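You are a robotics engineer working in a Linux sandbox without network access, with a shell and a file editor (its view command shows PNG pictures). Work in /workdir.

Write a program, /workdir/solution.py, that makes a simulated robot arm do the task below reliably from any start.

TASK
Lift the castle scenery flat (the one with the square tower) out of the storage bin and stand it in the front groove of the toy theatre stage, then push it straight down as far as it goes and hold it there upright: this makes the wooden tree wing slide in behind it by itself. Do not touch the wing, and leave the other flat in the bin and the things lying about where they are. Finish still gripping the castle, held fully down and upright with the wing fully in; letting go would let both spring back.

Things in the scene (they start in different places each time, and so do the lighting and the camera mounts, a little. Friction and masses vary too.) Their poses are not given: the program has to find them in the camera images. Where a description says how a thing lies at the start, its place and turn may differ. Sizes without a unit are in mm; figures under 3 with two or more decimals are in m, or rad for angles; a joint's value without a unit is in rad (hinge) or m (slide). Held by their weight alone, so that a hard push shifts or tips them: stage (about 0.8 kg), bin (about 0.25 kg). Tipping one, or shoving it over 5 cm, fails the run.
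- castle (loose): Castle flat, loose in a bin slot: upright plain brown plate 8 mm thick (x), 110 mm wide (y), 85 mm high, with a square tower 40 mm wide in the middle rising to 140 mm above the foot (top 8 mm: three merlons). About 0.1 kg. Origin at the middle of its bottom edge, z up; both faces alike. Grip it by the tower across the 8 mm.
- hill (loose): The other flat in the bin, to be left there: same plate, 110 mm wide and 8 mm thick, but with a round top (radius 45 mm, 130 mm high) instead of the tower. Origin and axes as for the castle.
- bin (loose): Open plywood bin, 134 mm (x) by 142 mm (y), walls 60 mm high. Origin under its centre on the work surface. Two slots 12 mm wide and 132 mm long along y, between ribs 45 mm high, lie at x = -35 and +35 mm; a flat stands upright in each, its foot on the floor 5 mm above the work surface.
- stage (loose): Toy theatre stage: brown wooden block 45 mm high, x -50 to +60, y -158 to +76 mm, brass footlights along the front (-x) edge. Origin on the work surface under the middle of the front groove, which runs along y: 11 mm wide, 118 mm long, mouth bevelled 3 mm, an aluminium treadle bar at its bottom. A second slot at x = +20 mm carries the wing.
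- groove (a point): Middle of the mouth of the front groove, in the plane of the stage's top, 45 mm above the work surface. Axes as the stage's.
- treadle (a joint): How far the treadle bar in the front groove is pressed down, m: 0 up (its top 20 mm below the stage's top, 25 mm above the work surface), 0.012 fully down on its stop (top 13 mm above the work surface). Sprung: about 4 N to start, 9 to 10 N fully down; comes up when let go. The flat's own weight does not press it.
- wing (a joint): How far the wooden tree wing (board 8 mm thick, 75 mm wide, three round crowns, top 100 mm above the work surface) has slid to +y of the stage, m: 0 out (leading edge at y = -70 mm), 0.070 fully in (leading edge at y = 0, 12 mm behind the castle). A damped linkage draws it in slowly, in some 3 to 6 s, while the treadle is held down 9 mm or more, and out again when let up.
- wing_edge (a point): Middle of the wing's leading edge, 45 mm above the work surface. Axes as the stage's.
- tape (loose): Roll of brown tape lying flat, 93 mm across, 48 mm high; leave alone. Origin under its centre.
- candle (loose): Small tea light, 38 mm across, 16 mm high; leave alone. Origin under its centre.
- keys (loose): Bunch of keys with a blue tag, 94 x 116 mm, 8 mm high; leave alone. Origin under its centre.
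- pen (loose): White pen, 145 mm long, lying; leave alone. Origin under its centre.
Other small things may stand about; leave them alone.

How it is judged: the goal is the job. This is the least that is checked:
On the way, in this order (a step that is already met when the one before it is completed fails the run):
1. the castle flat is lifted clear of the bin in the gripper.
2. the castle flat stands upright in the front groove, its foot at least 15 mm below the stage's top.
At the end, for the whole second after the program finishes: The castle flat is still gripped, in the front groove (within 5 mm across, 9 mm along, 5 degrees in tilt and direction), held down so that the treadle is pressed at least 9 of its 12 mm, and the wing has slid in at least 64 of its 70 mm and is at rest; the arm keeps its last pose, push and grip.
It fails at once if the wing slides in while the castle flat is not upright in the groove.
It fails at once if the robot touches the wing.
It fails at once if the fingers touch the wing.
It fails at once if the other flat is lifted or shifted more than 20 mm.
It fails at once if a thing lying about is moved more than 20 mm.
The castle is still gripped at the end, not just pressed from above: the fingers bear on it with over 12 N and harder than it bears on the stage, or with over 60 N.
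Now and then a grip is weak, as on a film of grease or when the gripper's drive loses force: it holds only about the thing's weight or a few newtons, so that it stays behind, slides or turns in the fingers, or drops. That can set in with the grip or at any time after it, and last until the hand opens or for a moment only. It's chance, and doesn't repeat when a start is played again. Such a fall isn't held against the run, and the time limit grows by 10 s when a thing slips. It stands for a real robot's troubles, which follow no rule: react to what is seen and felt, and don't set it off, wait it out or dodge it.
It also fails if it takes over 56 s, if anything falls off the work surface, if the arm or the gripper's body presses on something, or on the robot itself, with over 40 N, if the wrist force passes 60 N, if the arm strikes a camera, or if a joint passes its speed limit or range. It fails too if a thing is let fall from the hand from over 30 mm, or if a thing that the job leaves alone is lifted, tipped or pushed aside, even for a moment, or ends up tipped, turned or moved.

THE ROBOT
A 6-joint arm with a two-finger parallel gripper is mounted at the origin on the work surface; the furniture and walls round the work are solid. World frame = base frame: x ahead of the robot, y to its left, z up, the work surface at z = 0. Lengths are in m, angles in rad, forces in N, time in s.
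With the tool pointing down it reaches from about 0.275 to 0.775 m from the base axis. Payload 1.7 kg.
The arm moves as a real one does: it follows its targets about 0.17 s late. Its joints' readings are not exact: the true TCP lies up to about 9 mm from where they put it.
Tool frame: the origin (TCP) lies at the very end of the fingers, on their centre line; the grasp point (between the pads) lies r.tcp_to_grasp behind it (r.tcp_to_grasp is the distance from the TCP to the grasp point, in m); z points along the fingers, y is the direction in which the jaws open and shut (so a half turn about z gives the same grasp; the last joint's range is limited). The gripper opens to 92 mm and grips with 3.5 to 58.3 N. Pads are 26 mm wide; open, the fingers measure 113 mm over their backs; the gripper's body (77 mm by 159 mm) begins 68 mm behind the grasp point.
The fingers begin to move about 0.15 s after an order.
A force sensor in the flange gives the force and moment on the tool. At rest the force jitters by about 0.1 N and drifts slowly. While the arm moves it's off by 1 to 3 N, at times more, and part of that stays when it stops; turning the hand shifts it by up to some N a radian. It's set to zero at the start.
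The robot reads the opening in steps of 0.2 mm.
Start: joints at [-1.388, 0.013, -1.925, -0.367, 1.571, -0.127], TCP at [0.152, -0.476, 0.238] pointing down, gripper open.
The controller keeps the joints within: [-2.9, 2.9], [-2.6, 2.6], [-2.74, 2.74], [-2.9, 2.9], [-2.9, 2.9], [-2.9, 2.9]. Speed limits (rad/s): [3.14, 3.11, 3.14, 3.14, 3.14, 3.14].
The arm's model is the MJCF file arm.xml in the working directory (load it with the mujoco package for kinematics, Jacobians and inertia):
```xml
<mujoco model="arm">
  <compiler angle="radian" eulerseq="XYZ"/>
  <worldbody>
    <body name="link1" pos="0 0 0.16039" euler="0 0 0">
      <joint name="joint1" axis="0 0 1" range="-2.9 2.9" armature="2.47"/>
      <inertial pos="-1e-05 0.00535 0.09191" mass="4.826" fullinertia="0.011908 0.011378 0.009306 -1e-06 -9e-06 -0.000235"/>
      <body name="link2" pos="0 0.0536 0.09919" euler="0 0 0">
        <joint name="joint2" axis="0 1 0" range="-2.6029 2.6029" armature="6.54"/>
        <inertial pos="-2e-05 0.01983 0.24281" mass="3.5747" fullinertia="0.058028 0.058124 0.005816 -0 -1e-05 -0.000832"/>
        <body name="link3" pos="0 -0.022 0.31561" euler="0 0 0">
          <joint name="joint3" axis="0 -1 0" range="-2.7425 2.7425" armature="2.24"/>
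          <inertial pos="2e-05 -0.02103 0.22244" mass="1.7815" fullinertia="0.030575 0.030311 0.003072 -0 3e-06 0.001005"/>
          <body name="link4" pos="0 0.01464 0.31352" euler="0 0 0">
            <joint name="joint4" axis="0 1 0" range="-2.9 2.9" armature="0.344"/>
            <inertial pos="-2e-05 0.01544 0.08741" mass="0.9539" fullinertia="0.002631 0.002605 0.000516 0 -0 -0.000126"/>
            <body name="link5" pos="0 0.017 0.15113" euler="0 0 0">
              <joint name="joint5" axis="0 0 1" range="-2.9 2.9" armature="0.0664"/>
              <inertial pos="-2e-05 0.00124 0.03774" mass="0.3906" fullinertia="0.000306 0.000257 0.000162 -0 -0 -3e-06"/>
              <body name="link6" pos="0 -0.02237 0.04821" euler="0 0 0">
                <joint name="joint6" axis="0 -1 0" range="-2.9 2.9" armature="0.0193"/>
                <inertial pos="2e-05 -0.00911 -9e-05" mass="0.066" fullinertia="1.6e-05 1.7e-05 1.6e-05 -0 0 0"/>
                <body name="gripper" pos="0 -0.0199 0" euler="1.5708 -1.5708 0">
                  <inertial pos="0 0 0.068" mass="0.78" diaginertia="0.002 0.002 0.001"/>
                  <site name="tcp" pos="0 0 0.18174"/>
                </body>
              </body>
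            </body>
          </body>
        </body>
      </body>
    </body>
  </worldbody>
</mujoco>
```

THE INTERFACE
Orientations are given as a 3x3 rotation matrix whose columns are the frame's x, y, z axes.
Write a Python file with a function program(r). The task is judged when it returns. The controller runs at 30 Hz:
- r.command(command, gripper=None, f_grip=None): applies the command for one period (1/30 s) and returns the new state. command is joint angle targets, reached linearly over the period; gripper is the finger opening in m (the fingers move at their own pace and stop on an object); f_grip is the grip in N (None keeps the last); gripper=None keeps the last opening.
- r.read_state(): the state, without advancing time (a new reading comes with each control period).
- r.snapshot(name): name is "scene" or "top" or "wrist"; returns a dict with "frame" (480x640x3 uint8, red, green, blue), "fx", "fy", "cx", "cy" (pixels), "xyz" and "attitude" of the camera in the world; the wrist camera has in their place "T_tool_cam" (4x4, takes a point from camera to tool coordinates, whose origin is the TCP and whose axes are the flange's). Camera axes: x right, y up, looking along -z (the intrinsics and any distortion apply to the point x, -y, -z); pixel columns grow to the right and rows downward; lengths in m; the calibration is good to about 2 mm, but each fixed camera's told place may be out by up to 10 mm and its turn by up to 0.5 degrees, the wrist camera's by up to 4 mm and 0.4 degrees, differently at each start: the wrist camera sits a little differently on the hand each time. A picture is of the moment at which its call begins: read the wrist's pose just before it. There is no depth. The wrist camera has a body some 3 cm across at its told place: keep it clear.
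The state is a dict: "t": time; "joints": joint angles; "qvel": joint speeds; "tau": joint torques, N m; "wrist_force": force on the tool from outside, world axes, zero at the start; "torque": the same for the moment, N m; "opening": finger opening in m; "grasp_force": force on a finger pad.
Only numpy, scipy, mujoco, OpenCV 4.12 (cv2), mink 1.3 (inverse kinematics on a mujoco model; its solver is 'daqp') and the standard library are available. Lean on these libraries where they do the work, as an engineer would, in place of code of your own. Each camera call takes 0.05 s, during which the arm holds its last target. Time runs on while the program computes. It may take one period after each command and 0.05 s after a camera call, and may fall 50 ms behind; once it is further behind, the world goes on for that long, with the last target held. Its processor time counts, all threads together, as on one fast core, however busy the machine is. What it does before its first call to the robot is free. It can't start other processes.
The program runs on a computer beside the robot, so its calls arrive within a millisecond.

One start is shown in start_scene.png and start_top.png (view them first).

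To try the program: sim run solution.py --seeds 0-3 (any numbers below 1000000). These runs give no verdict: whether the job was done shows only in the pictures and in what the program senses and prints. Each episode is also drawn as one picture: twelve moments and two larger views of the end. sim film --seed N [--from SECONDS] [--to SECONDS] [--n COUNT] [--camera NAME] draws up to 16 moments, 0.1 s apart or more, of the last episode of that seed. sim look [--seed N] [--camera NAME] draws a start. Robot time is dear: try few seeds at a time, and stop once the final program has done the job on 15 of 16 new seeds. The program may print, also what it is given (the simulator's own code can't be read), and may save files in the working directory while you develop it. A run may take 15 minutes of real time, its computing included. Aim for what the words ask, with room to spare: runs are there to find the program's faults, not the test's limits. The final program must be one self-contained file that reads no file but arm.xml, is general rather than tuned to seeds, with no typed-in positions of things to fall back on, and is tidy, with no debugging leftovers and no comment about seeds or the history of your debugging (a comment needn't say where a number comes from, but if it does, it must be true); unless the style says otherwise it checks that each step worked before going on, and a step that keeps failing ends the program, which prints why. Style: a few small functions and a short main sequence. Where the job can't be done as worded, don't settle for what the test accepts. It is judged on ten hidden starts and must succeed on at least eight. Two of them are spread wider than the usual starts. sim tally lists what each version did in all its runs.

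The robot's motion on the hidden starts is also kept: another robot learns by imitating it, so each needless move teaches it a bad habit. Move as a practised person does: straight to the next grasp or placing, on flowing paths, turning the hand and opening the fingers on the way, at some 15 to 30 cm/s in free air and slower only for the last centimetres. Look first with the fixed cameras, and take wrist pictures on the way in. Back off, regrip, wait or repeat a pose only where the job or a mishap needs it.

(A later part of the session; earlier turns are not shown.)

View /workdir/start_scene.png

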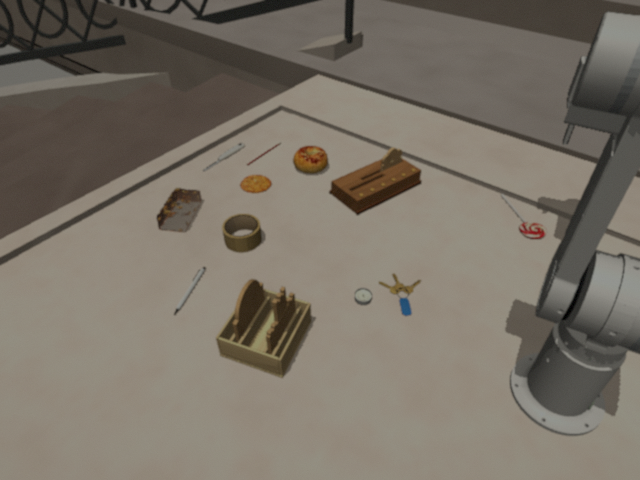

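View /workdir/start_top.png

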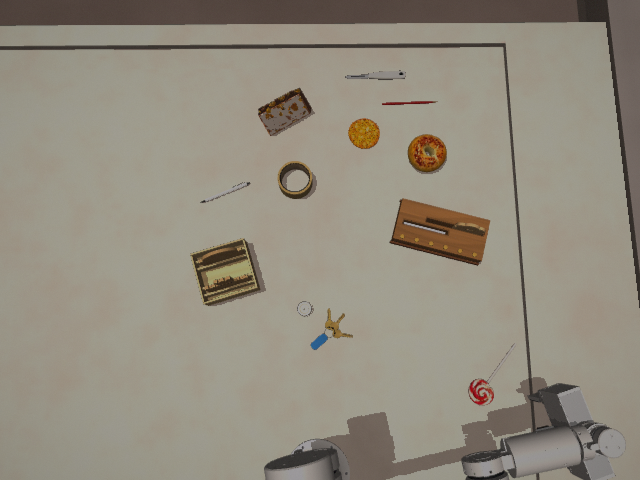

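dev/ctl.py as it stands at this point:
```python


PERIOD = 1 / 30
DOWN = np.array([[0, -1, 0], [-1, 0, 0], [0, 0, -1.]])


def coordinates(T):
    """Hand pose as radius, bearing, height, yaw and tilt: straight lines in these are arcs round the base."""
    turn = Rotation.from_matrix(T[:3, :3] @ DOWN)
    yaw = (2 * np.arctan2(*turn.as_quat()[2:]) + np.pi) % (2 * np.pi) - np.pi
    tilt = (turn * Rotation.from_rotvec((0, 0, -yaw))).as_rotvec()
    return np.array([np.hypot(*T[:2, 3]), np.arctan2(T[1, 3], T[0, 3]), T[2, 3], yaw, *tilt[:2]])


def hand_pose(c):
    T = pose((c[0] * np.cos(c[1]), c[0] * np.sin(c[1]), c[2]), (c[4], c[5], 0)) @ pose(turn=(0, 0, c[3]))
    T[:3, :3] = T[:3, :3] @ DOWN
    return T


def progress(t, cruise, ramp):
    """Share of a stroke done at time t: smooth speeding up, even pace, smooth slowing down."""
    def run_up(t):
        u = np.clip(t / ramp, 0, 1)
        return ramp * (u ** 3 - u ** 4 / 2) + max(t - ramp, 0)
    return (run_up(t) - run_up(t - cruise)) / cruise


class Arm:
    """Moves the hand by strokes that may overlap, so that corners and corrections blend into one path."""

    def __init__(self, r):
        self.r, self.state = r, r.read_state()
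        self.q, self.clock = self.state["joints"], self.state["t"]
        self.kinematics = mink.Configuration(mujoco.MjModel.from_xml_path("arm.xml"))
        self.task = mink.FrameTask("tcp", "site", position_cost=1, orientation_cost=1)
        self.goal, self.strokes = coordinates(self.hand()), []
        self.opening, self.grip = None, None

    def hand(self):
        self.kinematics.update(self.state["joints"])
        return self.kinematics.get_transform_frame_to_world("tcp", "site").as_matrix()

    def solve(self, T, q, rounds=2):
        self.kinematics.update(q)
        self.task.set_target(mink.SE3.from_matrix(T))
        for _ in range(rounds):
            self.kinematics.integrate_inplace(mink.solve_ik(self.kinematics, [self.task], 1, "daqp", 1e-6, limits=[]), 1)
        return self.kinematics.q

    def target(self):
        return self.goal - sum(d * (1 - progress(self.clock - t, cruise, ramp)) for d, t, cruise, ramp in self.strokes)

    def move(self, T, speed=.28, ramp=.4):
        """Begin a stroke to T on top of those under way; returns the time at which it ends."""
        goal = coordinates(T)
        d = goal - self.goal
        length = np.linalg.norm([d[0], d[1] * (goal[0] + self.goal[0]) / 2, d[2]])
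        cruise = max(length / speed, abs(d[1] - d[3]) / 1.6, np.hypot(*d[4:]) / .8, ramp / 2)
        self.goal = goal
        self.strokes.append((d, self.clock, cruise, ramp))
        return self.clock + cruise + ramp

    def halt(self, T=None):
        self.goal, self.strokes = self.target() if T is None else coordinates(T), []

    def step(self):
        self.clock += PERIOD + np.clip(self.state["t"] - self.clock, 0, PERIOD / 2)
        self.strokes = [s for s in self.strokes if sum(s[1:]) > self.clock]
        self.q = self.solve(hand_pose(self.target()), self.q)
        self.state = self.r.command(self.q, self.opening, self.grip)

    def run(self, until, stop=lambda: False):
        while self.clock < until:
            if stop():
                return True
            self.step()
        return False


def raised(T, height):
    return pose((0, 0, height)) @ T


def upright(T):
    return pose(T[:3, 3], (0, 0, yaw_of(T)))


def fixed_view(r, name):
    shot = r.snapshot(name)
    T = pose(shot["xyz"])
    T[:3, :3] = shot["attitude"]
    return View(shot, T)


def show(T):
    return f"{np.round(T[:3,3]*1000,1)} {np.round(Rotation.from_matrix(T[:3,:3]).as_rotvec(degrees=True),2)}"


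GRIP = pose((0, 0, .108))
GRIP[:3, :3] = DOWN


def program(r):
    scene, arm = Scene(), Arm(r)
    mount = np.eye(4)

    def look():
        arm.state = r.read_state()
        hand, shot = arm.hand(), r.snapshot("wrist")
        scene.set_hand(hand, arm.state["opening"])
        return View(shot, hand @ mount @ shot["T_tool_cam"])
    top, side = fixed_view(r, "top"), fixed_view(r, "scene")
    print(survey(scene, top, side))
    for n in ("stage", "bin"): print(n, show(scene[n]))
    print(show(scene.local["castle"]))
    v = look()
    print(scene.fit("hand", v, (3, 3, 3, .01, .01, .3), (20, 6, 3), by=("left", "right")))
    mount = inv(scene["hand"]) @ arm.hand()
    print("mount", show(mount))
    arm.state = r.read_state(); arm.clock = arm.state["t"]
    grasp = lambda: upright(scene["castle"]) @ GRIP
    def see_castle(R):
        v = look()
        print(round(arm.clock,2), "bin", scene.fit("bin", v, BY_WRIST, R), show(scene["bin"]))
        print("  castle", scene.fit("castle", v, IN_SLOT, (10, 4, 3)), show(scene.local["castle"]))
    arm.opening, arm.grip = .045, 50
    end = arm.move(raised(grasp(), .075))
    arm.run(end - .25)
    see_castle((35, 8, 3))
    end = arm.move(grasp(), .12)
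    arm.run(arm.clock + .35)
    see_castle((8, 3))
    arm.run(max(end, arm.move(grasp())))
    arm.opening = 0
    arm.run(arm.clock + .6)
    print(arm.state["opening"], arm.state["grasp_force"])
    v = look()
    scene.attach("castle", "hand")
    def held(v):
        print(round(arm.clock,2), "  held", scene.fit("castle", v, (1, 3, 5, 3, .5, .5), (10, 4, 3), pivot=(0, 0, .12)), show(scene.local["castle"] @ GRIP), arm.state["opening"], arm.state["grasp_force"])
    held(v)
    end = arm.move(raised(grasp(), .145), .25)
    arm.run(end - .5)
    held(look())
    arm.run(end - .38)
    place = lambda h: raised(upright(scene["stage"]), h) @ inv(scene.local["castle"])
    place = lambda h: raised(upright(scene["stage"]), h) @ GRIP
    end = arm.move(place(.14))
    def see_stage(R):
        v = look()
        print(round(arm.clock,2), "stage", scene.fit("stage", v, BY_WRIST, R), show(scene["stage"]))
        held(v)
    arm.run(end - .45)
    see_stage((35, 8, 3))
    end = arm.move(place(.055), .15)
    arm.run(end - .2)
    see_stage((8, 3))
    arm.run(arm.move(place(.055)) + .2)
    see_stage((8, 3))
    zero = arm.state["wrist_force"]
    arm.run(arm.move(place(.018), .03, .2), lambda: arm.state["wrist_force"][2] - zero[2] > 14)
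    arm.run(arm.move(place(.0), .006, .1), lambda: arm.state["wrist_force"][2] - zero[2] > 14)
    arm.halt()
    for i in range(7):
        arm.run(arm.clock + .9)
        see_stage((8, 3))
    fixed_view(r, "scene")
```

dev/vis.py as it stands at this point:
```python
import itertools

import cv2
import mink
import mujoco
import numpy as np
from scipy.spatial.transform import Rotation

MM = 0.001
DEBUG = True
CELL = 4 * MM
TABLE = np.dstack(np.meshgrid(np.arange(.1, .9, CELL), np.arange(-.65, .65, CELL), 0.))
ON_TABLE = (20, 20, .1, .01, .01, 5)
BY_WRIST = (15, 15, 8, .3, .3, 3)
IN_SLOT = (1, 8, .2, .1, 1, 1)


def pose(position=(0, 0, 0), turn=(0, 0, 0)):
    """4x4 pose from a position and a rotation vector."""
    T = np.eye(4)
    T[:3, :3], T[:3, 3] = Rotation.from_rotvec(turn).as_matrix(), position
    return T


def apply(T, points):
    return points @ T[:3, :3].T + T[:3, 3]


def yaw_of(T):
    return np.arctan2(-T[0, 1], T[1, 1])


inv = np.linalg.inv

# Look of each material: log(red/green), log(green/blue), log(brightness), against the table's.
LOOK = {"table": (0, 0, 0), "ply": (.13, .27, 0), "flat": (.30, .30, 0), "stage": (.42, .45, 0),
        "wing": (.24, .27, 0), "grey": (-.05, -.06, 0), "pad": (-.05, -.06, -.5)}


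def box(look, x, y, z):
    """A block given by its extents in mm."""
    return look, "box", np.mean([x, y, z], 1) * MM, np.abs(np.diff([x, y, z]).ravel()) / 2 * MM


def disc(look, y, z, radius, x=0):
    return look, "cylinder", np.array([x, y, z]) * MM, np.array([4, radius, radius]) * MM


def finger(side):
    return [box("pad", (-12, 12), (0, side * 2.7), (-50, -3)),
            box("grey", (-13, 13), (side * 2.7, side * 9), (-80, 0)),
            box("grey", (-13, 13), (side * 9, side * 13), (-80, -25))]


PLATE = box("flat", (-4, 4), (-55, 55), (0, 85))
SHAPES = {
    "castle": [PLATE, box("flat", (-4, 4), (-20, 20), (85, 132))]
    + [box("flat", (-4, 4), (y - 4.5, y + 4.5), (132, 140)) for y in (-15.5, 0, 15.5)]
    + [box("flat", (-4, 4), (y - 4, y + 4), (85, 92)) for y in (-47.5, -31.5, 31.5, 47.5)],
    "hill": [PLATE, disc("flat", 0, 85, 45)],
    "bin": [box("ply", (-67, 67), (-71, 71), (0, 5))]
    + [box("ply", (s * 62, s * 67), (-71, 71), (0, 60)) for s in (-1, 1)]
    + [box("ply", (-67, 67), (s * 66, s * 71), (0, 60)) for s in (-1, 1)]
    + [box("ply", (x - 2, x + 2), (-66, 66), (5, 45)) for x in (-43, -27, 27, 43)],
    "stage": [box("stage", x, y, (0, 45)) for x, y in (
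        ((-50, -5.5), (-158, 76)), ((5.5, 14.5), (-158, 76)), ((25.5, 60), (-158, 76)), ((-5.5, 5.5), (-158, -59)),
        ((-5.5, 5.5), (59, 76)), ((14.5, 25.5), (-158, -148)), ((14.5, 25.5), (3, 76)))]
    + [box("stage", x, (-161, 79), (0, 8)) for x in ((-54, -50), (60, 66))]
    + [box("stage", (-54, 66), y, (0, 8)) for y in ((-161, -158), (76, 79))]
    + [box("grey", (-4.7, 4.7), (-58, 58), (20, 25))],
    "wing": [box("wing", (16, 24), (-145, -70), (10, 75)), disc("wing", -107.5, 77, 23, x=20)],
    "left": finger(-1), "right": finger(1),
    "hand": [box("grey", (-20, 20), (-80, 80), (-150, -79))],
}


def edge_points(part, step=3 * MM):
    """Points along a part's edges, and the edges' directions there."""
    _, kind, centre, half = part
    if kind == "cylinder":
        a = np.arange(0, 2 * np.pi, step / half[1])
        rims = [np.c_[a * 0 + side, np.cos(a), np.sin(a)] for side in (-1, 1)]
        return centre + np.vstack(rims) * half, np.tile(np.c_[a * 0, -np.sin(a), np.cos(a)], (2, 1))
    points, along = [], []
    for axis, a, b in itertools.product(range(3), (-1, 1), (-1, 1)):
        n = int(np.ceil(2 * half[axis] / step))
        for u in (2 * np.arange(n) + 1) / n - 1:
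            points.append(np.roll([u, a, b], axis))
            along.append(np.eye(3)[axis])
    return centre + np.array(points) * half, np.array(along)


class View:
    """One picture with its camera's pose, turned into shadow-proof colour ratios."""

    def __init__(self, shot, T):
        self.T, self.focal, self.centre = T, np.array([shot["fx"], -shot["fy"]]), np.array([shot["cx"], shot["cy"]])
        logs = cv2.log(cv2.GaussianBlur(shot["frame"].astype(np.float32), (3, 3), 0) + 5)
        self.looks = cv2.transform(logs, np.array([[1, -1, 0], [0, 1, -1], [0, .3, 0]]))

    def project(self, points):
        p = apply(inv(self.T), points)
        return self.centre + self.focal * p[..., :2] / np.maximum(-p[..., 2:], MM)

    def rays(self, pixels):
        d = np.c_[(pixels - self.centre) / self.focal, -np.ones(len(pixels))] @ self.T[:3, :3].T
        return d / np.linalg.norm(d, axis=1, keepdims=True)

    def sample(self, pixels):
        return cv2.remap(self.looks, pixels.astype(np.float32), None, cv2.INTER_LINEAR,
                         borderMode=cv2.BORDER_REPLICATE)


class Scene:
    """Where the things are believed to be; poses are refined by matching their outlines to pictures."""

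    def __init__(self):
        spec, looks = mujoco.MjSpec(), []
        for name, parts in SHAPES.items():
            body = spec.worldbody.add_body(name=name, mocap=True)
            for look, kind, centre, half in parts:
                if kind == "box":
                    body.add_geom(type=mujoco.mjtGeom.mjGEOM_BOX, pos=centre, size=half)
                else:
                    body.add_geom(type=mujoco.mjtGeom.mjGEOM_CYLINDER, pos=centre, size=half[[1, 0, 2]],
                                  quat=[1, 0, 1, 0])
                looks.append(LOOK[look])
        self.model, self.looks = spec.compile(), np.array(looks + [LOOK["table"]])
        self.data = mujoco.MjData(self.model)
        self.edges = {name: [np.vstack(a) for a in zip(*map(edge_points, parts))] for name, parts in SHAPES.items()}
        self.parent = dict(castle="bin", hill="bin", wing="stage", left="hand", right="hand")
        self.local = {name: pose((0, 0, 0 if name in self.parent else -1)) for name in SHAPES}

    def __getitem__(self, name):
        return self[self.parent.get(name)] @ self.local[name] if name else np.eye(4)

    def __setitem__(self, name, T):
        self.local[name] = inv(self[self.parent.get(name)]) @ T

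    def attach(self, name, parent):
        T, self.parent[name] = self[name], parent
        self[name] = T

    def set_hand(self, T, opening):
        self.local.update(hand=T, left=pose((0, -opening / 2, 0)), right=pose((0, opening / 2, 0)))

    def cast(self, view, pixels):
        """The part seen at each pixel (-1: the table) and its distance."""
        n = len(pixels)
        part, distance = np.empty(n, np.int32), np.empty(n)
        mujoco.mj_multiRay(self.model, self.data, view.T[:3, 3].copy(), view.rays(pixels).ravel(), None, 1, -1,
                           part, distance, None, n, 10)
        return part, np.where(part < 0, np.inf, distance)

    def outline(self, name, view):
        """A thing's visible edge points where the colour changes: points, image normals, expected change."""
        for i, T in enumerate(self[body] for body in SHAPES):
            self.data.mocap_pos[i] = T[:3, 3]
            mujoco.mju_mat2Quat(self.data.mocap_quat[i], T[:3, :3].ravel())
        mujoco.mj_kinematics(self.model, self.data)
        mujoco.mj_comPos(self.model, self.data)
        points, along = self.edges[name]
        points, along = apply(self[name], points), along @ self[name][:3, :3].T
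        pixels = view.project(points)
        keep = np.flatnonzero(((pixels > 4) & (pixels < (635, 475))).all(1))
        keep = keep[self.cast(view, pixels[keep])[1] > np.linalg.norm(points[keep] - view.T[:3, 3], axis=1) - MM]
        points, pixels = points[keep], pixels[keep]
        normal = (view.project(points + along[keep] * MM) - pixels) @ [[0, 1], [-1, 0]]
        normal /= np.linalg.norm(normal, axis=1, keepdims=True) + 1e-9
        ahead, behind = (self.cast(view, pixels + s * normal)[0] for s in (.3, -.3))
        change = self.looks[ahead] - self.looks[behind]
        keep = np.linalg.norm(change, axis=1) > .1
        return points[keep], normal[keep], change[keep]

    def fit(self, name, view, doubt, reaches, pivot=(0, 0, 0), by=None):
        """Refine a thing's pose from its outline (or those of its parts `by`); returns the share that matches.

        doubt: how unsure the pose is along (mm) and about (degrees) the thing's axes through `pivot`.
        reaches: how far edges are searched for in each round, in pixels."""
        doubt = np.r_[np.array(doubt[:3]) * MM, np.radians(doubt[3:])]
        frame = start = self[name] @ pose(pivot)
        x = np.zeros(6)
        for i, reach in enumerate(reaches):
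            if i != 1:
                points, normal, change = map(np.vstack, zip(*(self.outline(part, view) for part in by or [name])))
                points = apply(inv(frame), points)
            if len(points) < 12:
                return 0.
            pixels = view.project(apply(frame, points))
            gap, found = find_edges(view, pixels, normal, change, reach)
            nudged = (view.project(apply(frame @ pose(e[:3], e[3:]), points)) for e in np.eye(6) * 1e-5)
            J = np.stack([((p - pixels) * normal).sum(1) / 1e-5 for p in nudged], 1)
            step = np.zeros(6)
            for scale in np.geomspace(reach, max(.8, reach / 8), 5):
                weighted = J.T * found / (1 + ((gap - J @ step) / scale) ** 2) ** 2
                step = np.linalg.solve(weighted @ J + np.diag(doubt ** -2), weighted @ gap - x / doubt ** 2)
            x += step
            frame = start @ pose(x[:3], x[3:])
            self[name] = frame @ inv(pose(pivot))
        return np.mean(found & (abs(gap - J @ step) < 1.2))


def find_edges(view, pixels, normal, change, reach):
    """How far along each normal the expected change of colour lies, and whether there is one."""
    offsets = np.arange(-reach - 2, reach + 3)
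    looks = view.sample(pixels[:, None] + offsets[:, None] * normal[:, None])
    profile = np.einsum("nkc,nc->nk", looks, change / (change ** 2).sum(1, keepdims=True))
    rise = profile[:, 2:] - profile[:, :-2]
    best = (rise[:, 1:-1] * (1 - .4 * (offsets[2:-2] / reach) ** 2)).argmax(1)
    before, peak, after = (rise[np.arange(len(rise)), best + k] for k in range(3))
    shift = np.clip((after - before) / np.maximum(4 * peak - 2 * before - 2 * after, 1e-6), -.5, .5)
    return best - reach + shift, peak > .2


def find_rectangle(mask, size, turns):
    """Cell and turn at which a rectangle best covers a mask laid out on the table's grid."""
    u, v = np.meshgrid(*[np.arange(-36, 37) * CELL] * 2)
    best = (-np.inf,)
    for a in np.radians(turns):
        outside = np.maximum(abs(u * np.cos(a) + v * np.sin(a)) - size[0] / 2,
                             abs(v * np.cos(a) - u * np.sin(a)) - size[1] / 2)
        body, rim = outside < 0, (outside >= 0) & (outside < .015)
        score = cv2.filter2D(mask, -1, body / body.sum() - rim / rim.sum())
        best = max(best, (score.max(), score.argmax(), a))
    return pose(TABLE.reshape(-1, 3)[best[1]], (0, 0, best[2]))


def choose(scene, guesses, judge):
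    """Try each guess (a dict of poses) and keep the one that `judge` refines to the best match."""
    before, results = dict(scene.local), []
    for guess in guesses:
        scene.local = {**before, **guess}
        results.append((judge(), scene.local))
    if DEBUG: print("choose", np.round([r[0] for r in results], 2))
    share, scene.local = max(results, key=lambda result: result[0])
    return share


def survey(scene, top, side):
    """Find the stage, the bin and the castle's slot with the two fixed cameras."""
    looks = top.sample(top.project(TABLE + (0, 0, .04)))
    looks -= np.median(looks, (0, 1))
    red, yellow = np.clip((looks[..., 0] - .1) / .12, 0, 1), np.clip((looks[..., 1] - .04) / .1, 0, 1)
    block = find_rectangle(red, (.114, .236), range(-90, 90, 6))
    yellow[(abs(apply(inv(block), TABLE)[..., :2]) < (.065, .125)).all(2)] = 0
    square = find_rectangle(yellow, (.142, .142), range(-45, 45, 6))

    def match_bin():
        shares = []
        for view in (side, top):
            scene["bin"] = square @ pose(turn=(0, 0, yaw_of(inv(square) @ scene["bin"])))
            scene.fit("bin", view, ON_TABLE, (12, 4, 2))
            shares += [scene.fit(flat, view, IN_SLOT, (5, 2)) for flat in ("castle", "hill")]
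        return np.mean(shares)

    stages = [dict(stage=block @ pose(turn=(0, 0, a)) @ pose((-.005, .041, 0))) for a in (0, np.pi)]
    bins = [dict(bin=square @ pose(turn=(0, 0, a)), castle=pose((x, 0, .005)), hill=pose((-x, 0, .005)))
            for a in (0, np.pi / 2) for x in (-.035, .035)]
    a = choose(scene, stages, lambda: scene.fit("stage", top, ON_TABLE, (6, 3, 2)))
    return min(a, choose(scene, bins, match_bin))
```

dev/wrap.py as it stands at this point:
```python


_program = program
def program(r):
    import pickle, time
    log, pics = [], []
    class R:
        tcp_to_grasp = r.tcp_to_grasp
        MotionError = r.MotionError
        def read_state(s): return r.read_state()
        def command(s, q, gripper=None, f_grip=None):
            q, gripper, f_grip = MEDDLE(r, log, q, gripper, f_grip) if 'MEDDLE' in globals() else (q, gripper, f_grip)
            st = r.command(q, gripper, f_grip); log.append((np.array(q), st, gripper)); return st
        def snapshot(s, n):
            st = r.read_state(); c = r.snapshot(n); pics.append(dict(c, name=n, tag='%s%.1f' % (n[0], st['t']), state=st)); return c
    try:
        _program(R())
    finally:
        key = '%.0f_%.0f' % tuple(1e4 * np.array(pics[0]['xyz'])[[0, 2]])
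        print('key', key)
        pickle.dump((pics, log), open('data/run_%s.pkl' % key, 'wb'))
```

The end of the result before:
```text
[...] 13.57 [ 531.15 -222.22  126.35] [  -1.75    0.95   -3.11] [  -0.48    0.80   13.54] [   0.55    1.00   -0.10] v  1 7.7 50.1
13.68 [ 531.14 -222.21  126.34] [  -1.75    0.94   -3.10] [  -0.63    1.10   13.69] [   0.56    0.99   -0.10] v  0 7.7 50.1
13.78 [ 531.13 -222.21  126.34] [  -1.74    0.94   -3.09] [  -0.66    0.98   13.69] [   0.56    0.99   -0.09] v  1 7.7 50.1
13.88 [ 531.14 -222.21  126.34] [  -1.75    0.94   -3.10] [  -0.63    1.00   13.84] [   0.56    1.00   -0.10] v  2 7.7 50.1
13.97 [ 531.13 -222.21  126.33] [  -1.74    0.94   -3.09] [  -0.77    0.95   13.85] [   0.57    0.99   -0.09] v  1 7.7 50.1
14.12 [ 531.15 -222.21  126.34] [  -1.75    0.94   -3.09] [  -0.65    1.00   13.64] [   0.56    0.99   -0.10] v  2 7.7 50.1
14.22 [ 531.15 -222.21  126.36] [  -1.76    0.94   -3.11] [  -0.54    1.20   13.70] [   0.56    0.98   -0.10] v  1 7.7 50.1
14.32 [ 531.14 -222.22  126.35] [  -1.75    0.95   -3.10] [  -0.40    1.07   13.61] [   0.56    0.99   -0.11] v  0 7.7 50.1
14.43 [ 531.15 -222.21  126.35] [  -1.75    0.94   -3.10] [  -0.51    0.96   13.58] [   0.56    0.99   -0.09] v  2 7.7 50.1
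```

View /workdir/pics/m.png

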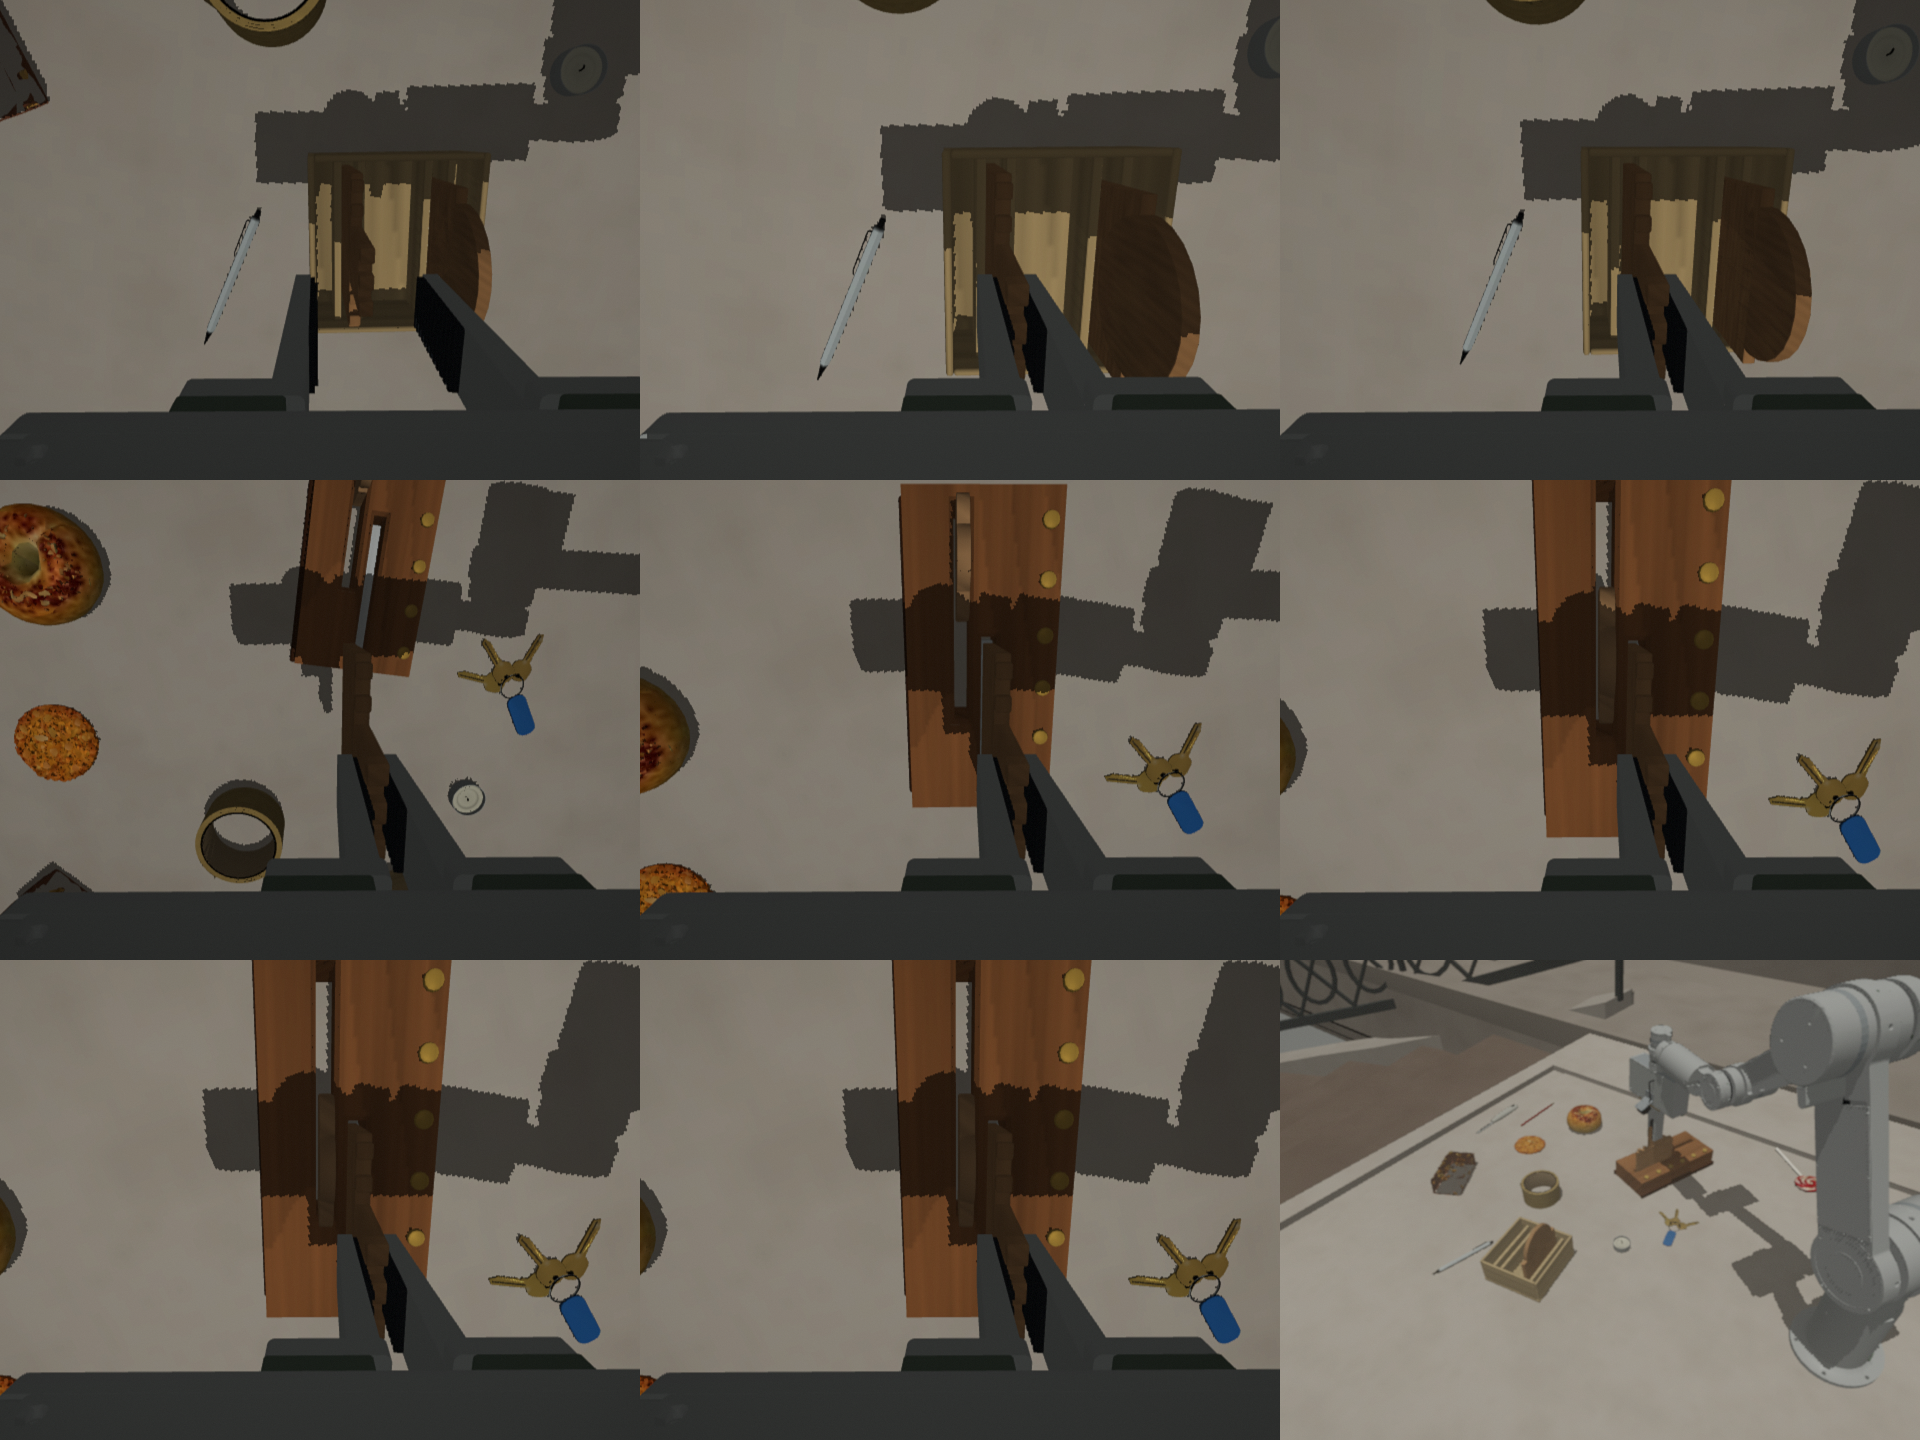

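```bash
cd /workdir; cat > dev/ctl.py <<'E'


# ---------------------------------------------------------------- moving

def coordinates(T):
    """Hand pose as radius, bearing, height, yaw and tilt: straight lines in these are arcs round the base."""
    turn = Rotation.from_matrix(T[:3, :3] @ DOWN[:3, :3])
    yaw = 2 * np.arctan2(*turn.as_quat()[2:])
    tilt = (turn * Rotation.from_rotvec((0, 0, -yaw))).as_rotvec()
    return np.array([np.hypot(*T[:2, 3]), np.arctan2(T[1, 3], T[0, 3]), T[2, 3], yaw, *tilt[:2]])


def hand_pose(c):
    return pose((c[0] * np.cos(c[1]), c[0] * np.sin(c[1]), c[2]), (c[4], c[5], 0)) @ pose(turn=(0, 0, c[3])) @ DOWN


def progress(t, cruise, ramp):
    """Share of a stroke done at time t: smooth speeding up, even pace, smooth slowing down."""
    def run_up(t):
        u = np.clip(t / ramp, 0, 1)
        return ramp * (u ** 3 - u ** 4 / 2) + max(t - ramp, 0)
    return (run_up(t) - run_up(t - cruise)) / cruise


class Arm:
    """Moves the hand by strokes that may overlap, so that corners and corrections blend into one path."""

    def __init__(self, r):
        self.r, self.scene, self.mount = r, Scene(), np.eye(4)
        self.kinematics = mink.Configuration(mujoco.MjModel.from_xml_path("arm.xml"))
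        self.task = mink.FrameTask("tcp", "site", position_cost=1, orientation_cost=1)
        self.state = r.read_state()
        self.q, self.clock, self.opening = self.state["joints"], 0., None
        self.goal, self.strokes = coordinates(self.hand()), []
        self.wrist_zero = self.q[5] - self.goal[1] + self.goal[3]

    def hand(self):
        self.kinematics.update(self.state["joints"])
        return self.kinematics.get_transform_frame_to_world("tcp", "site").as_matrix()

    def solve(self, T, q, rounds=2):
        self.kinematics.update(q)
        self.task.set_target(mink.SE3.from_matrix(T))
        for _ in range(rounds):
            self.kinematics.integrate_inplace(mink.solve_ik(self.kinematics, [self.task], 1, "daqp", 1e-6, limits=[]), 1)
        return self.kinematics.q

    def wrist_angle(self, T):
        """About where the last joint stands with the hand at T."""
        c = coordinates(T)
        return (self.wrist_zero + c[1] - c[3] + np.pi) % (2 * np.pi) - np.pi

    def target(self):
        return self.goal - sum(d * (1 - progress(self.clock - t, cruise, ramp)) for d, t, cruise, ramp in self.strokes)

    def move(self, T, speed=.27, ramp=.4):
        """Begin a stroke to T on top of those under way; returns the time at which the last of them ends."""
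        goal = coordinates(T)
        goal[3] = self.wrist_zero + goal[1] - self.wrist_angle(T)
        d = goal - self.goal
        length = np.linalg.norm([d[0], d[1] * (goal[0] + self.goal[0]) / 2, d[2]])
        cruise = max(length / speed, abs(d[1] - d[3]) / 1.5, np.hypot(*d[4:]) / .7, ramp / 2)
        self.goal = goal
        self.strokes.append((d, self.clock, cruise, ramp))
        return max(sum(stroke[1:]) for stroke in self.strokes)

    def halt(self):
        self.goal, self.strokes = self.target(), []

    def step(self):
        """One control period; time lost to a picture is made up over the next few."""
        behind = self.r.read_state()["t"] - self.clock
        self.clock += PERIOD + (np.clip(behind, 0, PERIOD / 2) if self.strokes else 0)
        self.strokes = [stroke for stroke in self.strokes if sum(stroke[1:]) > self.clock]
        self.q = self.solve(hand_pose(self.target()), self.q)
        self.state = self.r.command(self.q, self.opening, GRIP_FORCE)
        self.scene.set_hand(self.hand(), self.state["opening"])

    def run(self, until, stop=lambda: False):
        """Follow the strokes until a time; returns True if `stop` ended it early."""
        while self.clock < until:
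            if stop():
                return True
            self.step()
        return False

    def look(self, camera="wrist"):
        self.state = self.r.read_state()
        self.scene.set_hand(self.hand(), self.state["opening"])
        shot = self.r.snapshot(camera)
        if camera == "wrist":
            return View(shot, self.hand() @ self.mount @ shot["T_tool_cam"])
        T = pose(shot["xyz"])
        T[:3, :3] = shot["attitude"]
        return View(shot, T)

    def holding(self):
        return self.state["opening"] > 5 * MM

    def holding_firmly(self):
        return self.holding() and self.state["grasp_force"] > .7 * GRIP_FORCE


# ---------------------------------------------------------------- the job

class Failure(Exception):
    """A step did not work."""


def show(T):
    return f"{np.round(T[:3,3]*1000,1)} {np.round(Rotation.from_matrix(T[:3,:3]).as_rotvec(degrees=True),2)}"


def raised(T, height):
    return pose((0, 0, height)) @ T


def upright(T):
    return pose(T[:3, 3], (0, 0, yaw_of(T)))


def calibrate_wrist_camera(arm, scene):
    """Correct the wrist camera's mount by where it sees the finger pads."""
    if scene.fit("hand", arm.look(), (3, 3, 3, .01, .01, .3), (20, 6, 3), by=("left", "right")) > .4:
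        arm.mount = inv(scene["hand"]) @ arm.hand()


def tower_grasp(arm, scene):
    """Hand pose on the tower, with the camera towards the wing's end if the last joint allows."""
    grasps = [upright(scene["castle"]) @ pose(turn=(0, 0, a)) @ GRASP for a in (0, np.pi)]
    return max(grasps, key=lambda T: (abs(arm.wrist_angle(T)) < 2.75, -T[:3, 0] @ scene["stage"][:3, 1]))


def see_standing_castle(arm, scene, reach):
    view = arm.look()
    return min(scene.fit(scene.parent["castle"], view, BY_WRIST, (reach, 6, 3)),
               scene.fit("castle", view, IN_SLOT, (12, 4, 3)))


def see_held_castle(scene, view):
    return scene.fit("castle", view, IN_FINGERS, (16, 5, 3), pivot=(0, 0, .12))


def reach_for_castle(arm, scene):
    """Swing over the castle and sink towards the tower, correcting from wrist pictures on the way."""
    arm.opening = .045
    arm.run(arm.move(raised(tower_grasp(arm, scene), .08)) - .2)
    see_standing_castle(arm, scene, 35)
    arm.move(tower_grasp(arm, scene), .13)
    arm.run(arm.clock + .35)
    if see_standing_castle(arm, scene, 8) < MATCH:
        arm.halt()
        raise Failure("the castle is not where it was expected")


def grip_tower(arm, scene):
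    arm.run(arm.move(tower_grasp(arm, scene), ramp=.3) - .05)
    arm.opening = 0
    arm.run(arm.clock + 1, arm.holding_firmly_closed) if False else arm.run(arm.clock + .9, lambda: arm.state["grasp_force"] > .9 * GRIP_FORCE)
    if not arm.holding_firmly() or arm.state["opening"] > 10 * MM:
        raise Failure("no firm grip on the tower")
    scene.attach("castle", "hand")
    scene.local["castle"] = inv(GRASP)


def slipped(scene):
    shift = scene.local["castle"] @ GRASP
    return np.linalg.norm(shift[:3, 3]) > 6 * MM or abs(shift[0, 2]) > np.radians(2)


def lift(arm, scene):
    end = arm.move(raised(hand_pose(arm.goal), .145), .22, .6)
    arm.run(arm.clock + .6)
    share = see_held_castle(scene, arm.look())
    if share < MATCH or slipped(scene) or not arm.holding_firmly():
        print("SLIP in lift")
    arm.run(end - .5)


def over_groove(scene, height):
    """Hand pose that holds the castle upright with its foot at this height."""
    return raised(upright(scene["stage"]), height) @ inv(scene.local["castle"])


def see_stage(arm, scene, reach):
    view = arm.look()
    shares = scene.fit("stage", view, BY_WRIST, (reach, 6, 3)), see_held_castle(scene, view)
    if shares[1] < MATCH or not arm.holding():
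        raise Failure("the castle fell from the hand")
    return shares[0]


def carry(arm, scene):
    arm.run(arm.move(over_groove(scene, .135)) - .4)
    see_stage(arm, scene, 35)
    arm.run(arm.move(over_groove(scene, .06), .16) - .3)
    if see_stage(arm, scene, 8) < MATCH:
        raise Failure("the stage is not where it was expected")
    arm.run(arm.move(over_groove(scene, .055), ramp=.3) - .15)


def wing_travel(scene, view):
    """How far the wing has slid in, from its trailing edge against the floor of its slot."""
    y = np.arange(-125, -60, .25)
    grid = np.dstack(np.meshgrid([18.5, 19.5, 20.5, 21.5], y, 70.)) * MM
    profile = view.sample(view.project(apply(scene["stage"], grid)))[..., :2].sum(2).mean(1)
    rise = profile[10:] - profile[:-10]
    top = np.maximum(rise - rise.max() / 2, 0) * (abs(np.arange(len(rise)) - rise.argmax()) < 10)
    return (np.average(y[5:-5], weights=top) + 145) * MM if rise.max() > .2 else 0.


def press(arm, scene):
    rest = arm.state["wrist_force"][2]
    push = lambda: arm.state["wrist_force"][2] - rest
    foot = lambda: scene["castle"][2, 3] - scene["stage"][2, 3]
    if arm.run(arm.move(over_groove(scene, .011), .045, .3), lambda: push() > (9 if foot() > .03 else PUSH)):
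        arm.halt()
        if foot() > .03:
            raise Failure("blocked")
    deadline, travel = arm.clock + 9, 0.
    while arm.clock < deadline:
        for _ in range(10):
            arm.goal[2] -= np.clip(PUSH - push(), -10, 10) * .5 * MM * PERIOD
            arm.step()
            if arm.goal[2] - scene["stage"][2, 3] < .108 or not arm.holding_firmly():
                raise Failure("slipped in press")
        view = arm.look()
        scene.fit("stage", view, (1, 1, .5, .2, .2, .5), (5, 3))
        before, travel = travel, wing_travel(scene, view)
        print("wing %.2f %.1f push %.1f foot %.1f" % (arm.state["t"], travel * 1e3, push(), foot() * 1e3))
        if travel > .067 and abs(travel - before) < .4 * MM:
            return
    raise Failure("no wing")


def program(r):
    arm = Arm(r)
    scene = arm.scene
    print(survey(scene, arm.look("top"), arm.look("scene")))
    calibrate_wrist_camera(arm, scene)
    arm.clock = r.read_state()["t"]
    try:
        reach_for_castle(arm, scene)
        grip_tower(arm, scene)
        lift(arm, scene)
        carry(arm, scene)
        press(arm, scene)
        print("DONE")
    except Failure as e:
        print("FAIL", arm.state["t"], e)
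        arm.halt()
        arm.run(arm.clock + 1)
        arm.look(); arm.look("top"); arm.look("scene")
E
python - <<'E'
s=open('/workdir/dev/vis.py').read()
s=s.replace('IN_SLOT = (1, 8, .2, .1, 1, 1)\n','''IN_SLOT = (1, 8, .2, .1, 1, 1)
IN_FINGERS = (.3, 3, 5, 3, .1, .1)
MATCH = .5
PERIOD = 1 / 30
GRIP_FORCE, PUSH = 55, 16
DOWN = np.array([[0, -1, 0, 0], [-1, 0, 0, 0], [0, 0, -1, 0], [0, 0, 0, 1.]])
GRASP = DOWN.copy(); GRASP[2, 3] = .108
''')
open('/workdir/dev/vis.py','w').write(s)
s=open('/workdir/dev/wrap.py').read()
s=s.replace("    try:\n","""    _fit = Scene.fit
    def fit(self, name, view, *a, **k):
        q = _fit(self, name, view, *a, **k)
        T = self.local[name] @ GRASP if self.parent.get(name) == 'hand' else self.local[name]
        notes.append('%.2f %s in %s %.2f %s %s' % (r.read_state()['t'], name, self.parent.get(name), q, np.round(T[:3,3]*1000,1), np.round(Rotation.from_matrix(T[:3,:3]).as_rotvec(degrees=True),2)))
        return q
    notes = []
    Scene.fit = fit
    np.set_printoptions(suppress=True)
    try:
""",1).replace("(pics, log)","(pics, log, notes)")
open('/workdir/dev/wrap.py','w').write(s)
E
cat dev/vis.py dev/ctl.py dev/wrap.py > dev/run.py; sim run dev/run.py --seeds 2-7 | grep -v wing.*\ 0.0\ push
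```

```text
seed 2: ran (15.11 s, 0.19 s of it while the program computed)
  peaks (forces smoothed over 0.04 s; joint_speed as a share of its limit): {'wrist_N': 15.67, 'joint_speed': 0.22}
  printed:
    choose [1.   0.72]
    choose [0.64 0.88 0.26 0.27]
    0.8778806599162655
    wing 11.07 24.5 push 9.9 foot 11.0
    wing 11.46 35.4 push 10.4 foot 10.1
    wing 11.84 45.3 push 13.1 foot 10.1
    wing 12.22 53.8 push 14.2 foot 10.0
    wing 12.61 60.9 push 14.8 foot 10.0
    wing 12.99 66.3 push 16.0 foot 10.0
    wing 13.38 69.9 push 15.9 foot 10.0
    wing 13.76 69.9 push 16.0 foot 10.0
    DONE
    key 3312_14053
seed 3: ran (13.57 s, 0.19 s of it while the program computed)
  peaks (forces smoothed over 0.04 s; joint_speed as a share of its limit): {'wrist_N': 14.6, 'joint_speed': 0.23}
  printed:
    choose [0.83 0.62]
    choose [0.53 0.79 0.11 0.11]
    0.7902621082621082
    wing 9.54 30.6 push 14.6 foot 13.0
    wing 9.93 41.3 push 15.2 foot 13.0
    wing 10.31 50.7 push 15.9 foot 13.0
    wing 10.69 58.8 push 16.1 foot 13.0
    wing 11.07 64.8 push 15.8 foot 12.9
    wing 11.46 70.2 push 15.8 foot 13.1
    wing 11.84 71.2 push 15.6 foot 13.1
    wing 12.22 71.3 push 15.9 foot 13.2
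    DONE
    key 3460_13994
seed 4: ran (13.43 s, 0.18 s of it while the program computed)
  peaks (forces smoothed over 0.04 s; joint_speed as a share of its limit): {'wrist_N': 15.77, 'joint_speed': 0.26}
  printed:
    choose [0.96 0.45]
    choose [0.82 0.63 0.23 0.21]
    0.8184792508977893
    wing 9.02 21.3 push 13.9 foot 15.1
    wing 9.40 32.7 push 15.0 foot 15.1
    wing 9.78 43.2 push 15.6 foot 15.1
    wing 10.17 52.0 push 15.3 foot 15.1
    wing 10.55 59.4 push 15.6 foot 15.1
    wing 10.93 65.6 push 15.6 foot 15.2
    wing 11.32 70.5 push 15.3 foot 15.1
    wing 11.70 71.0 push 16.6 foot 15.2
    wing 12.08 71.0 push 16.7 foot 15.1
    DONE
    key 3444_13668
seed 5: ran (14.84 s, 0.19 s of it while the program computed)
  peaks (forces smoothed over 0.04 s; joint_speed as a share of its limit): {'wrist_N': 16.16, 'joint_speed': 0.27}
  printed:
    choose [0.85 0.44]
    choose [0.71 0.8  0.28 0.3 ]
    0.797614856259986
    wing 10.81 31.0 push 13.0 foot 12.4
    wing 11.19 41.0 push 13.9 foot 12.4
    wing 11.57 50.6 push 15.1 foot 12.5
    wing 11.96 58.4 push 14.9 foot 12.5
    wing 12.34 64.8 push 15.5 foot 12.5
    wing 12.72 70.0 push 16.0 foot 12.5
    wing 13.11 71.0 push 15.8 foot 12.5
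    wing 13.49 71.0 push 15.8 foot 12.6
    DONE
    key 3201_13980
seed 6: ran (13.63 s, 0.18 s of it while the program computed)
  peaks (forces smoothed over 0.04 s; joint_speed as a share of its limit): {'wrist_N': 14.44, 'joint_speed': 0.21}
  printed:
    choose [0.67 0.39]
    choose [0.25 0.55 0.1  0.12]
    0.547373497151834
    wing 9.60 25.5 push 11.3 foot 11.7
    wing 9.98 36.2 push 11.0 foot 10.9
    wing 10.37 45.8 push 12.4 foot 10.3
    wing 10.75 54.1 push 14.5 foot 10.5
    wing 11.13 61.2 push 15.0 foot 10.6
    wing 11.52 67.1 push 15.2 foot 10.6
    wing 11.90 70.8 push 15.1 foot 10.6
    wing 12.28 70.8 push 15.4 foot 10.6
    DONE
    key 3261_14017
seed 7: ran (14.3 s, 0.18 s of it while the program computed)
  peaks (forces smoothed over 0.04 s; joint_speed as a share of its limit): {'wrist_N': 15.53, 'joint_speed': 0.26}
  printed:
    choose [0.84 0.62]
    choose [0.47 0.31 0.14 0.16]
    0.4729335943826618
    wing 10.27 27.5 push 12.5 foot 12.3
    wing 10.65 38.1 push 12.9 foot 11.7
    wing 11.03 47.7 push 14.0 foot 11.5
    wing 11.42 55.9 push 14.4 foot 11.5
    wing 11.80 62.7 push 15.4 foot 11.7
    wing 12.18 68.2 push 15.1 foot 11.7
    wing 12.57 70.8 push 15.8 foot 11.7
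    wing 12.95 70.8 push 16.1 foot 11.7
    DONE
    key 3418_13697
seed 2 drawn, picture: /workdir/pics/film_13_2.png
seed 3 drawn, picture: /workdir/pics/film_13_3.png
seed 4 drawn, picture: /workdir/pics/film_13_4.png
seed 5 drawn, picture: /workdir/pics/film_13_5.png
seed 6 drawn, picture: /workdir/pics/film_13_6.png
seed 7 drawn, picture: /workdir/pics/film_13_7.png
6 run
```

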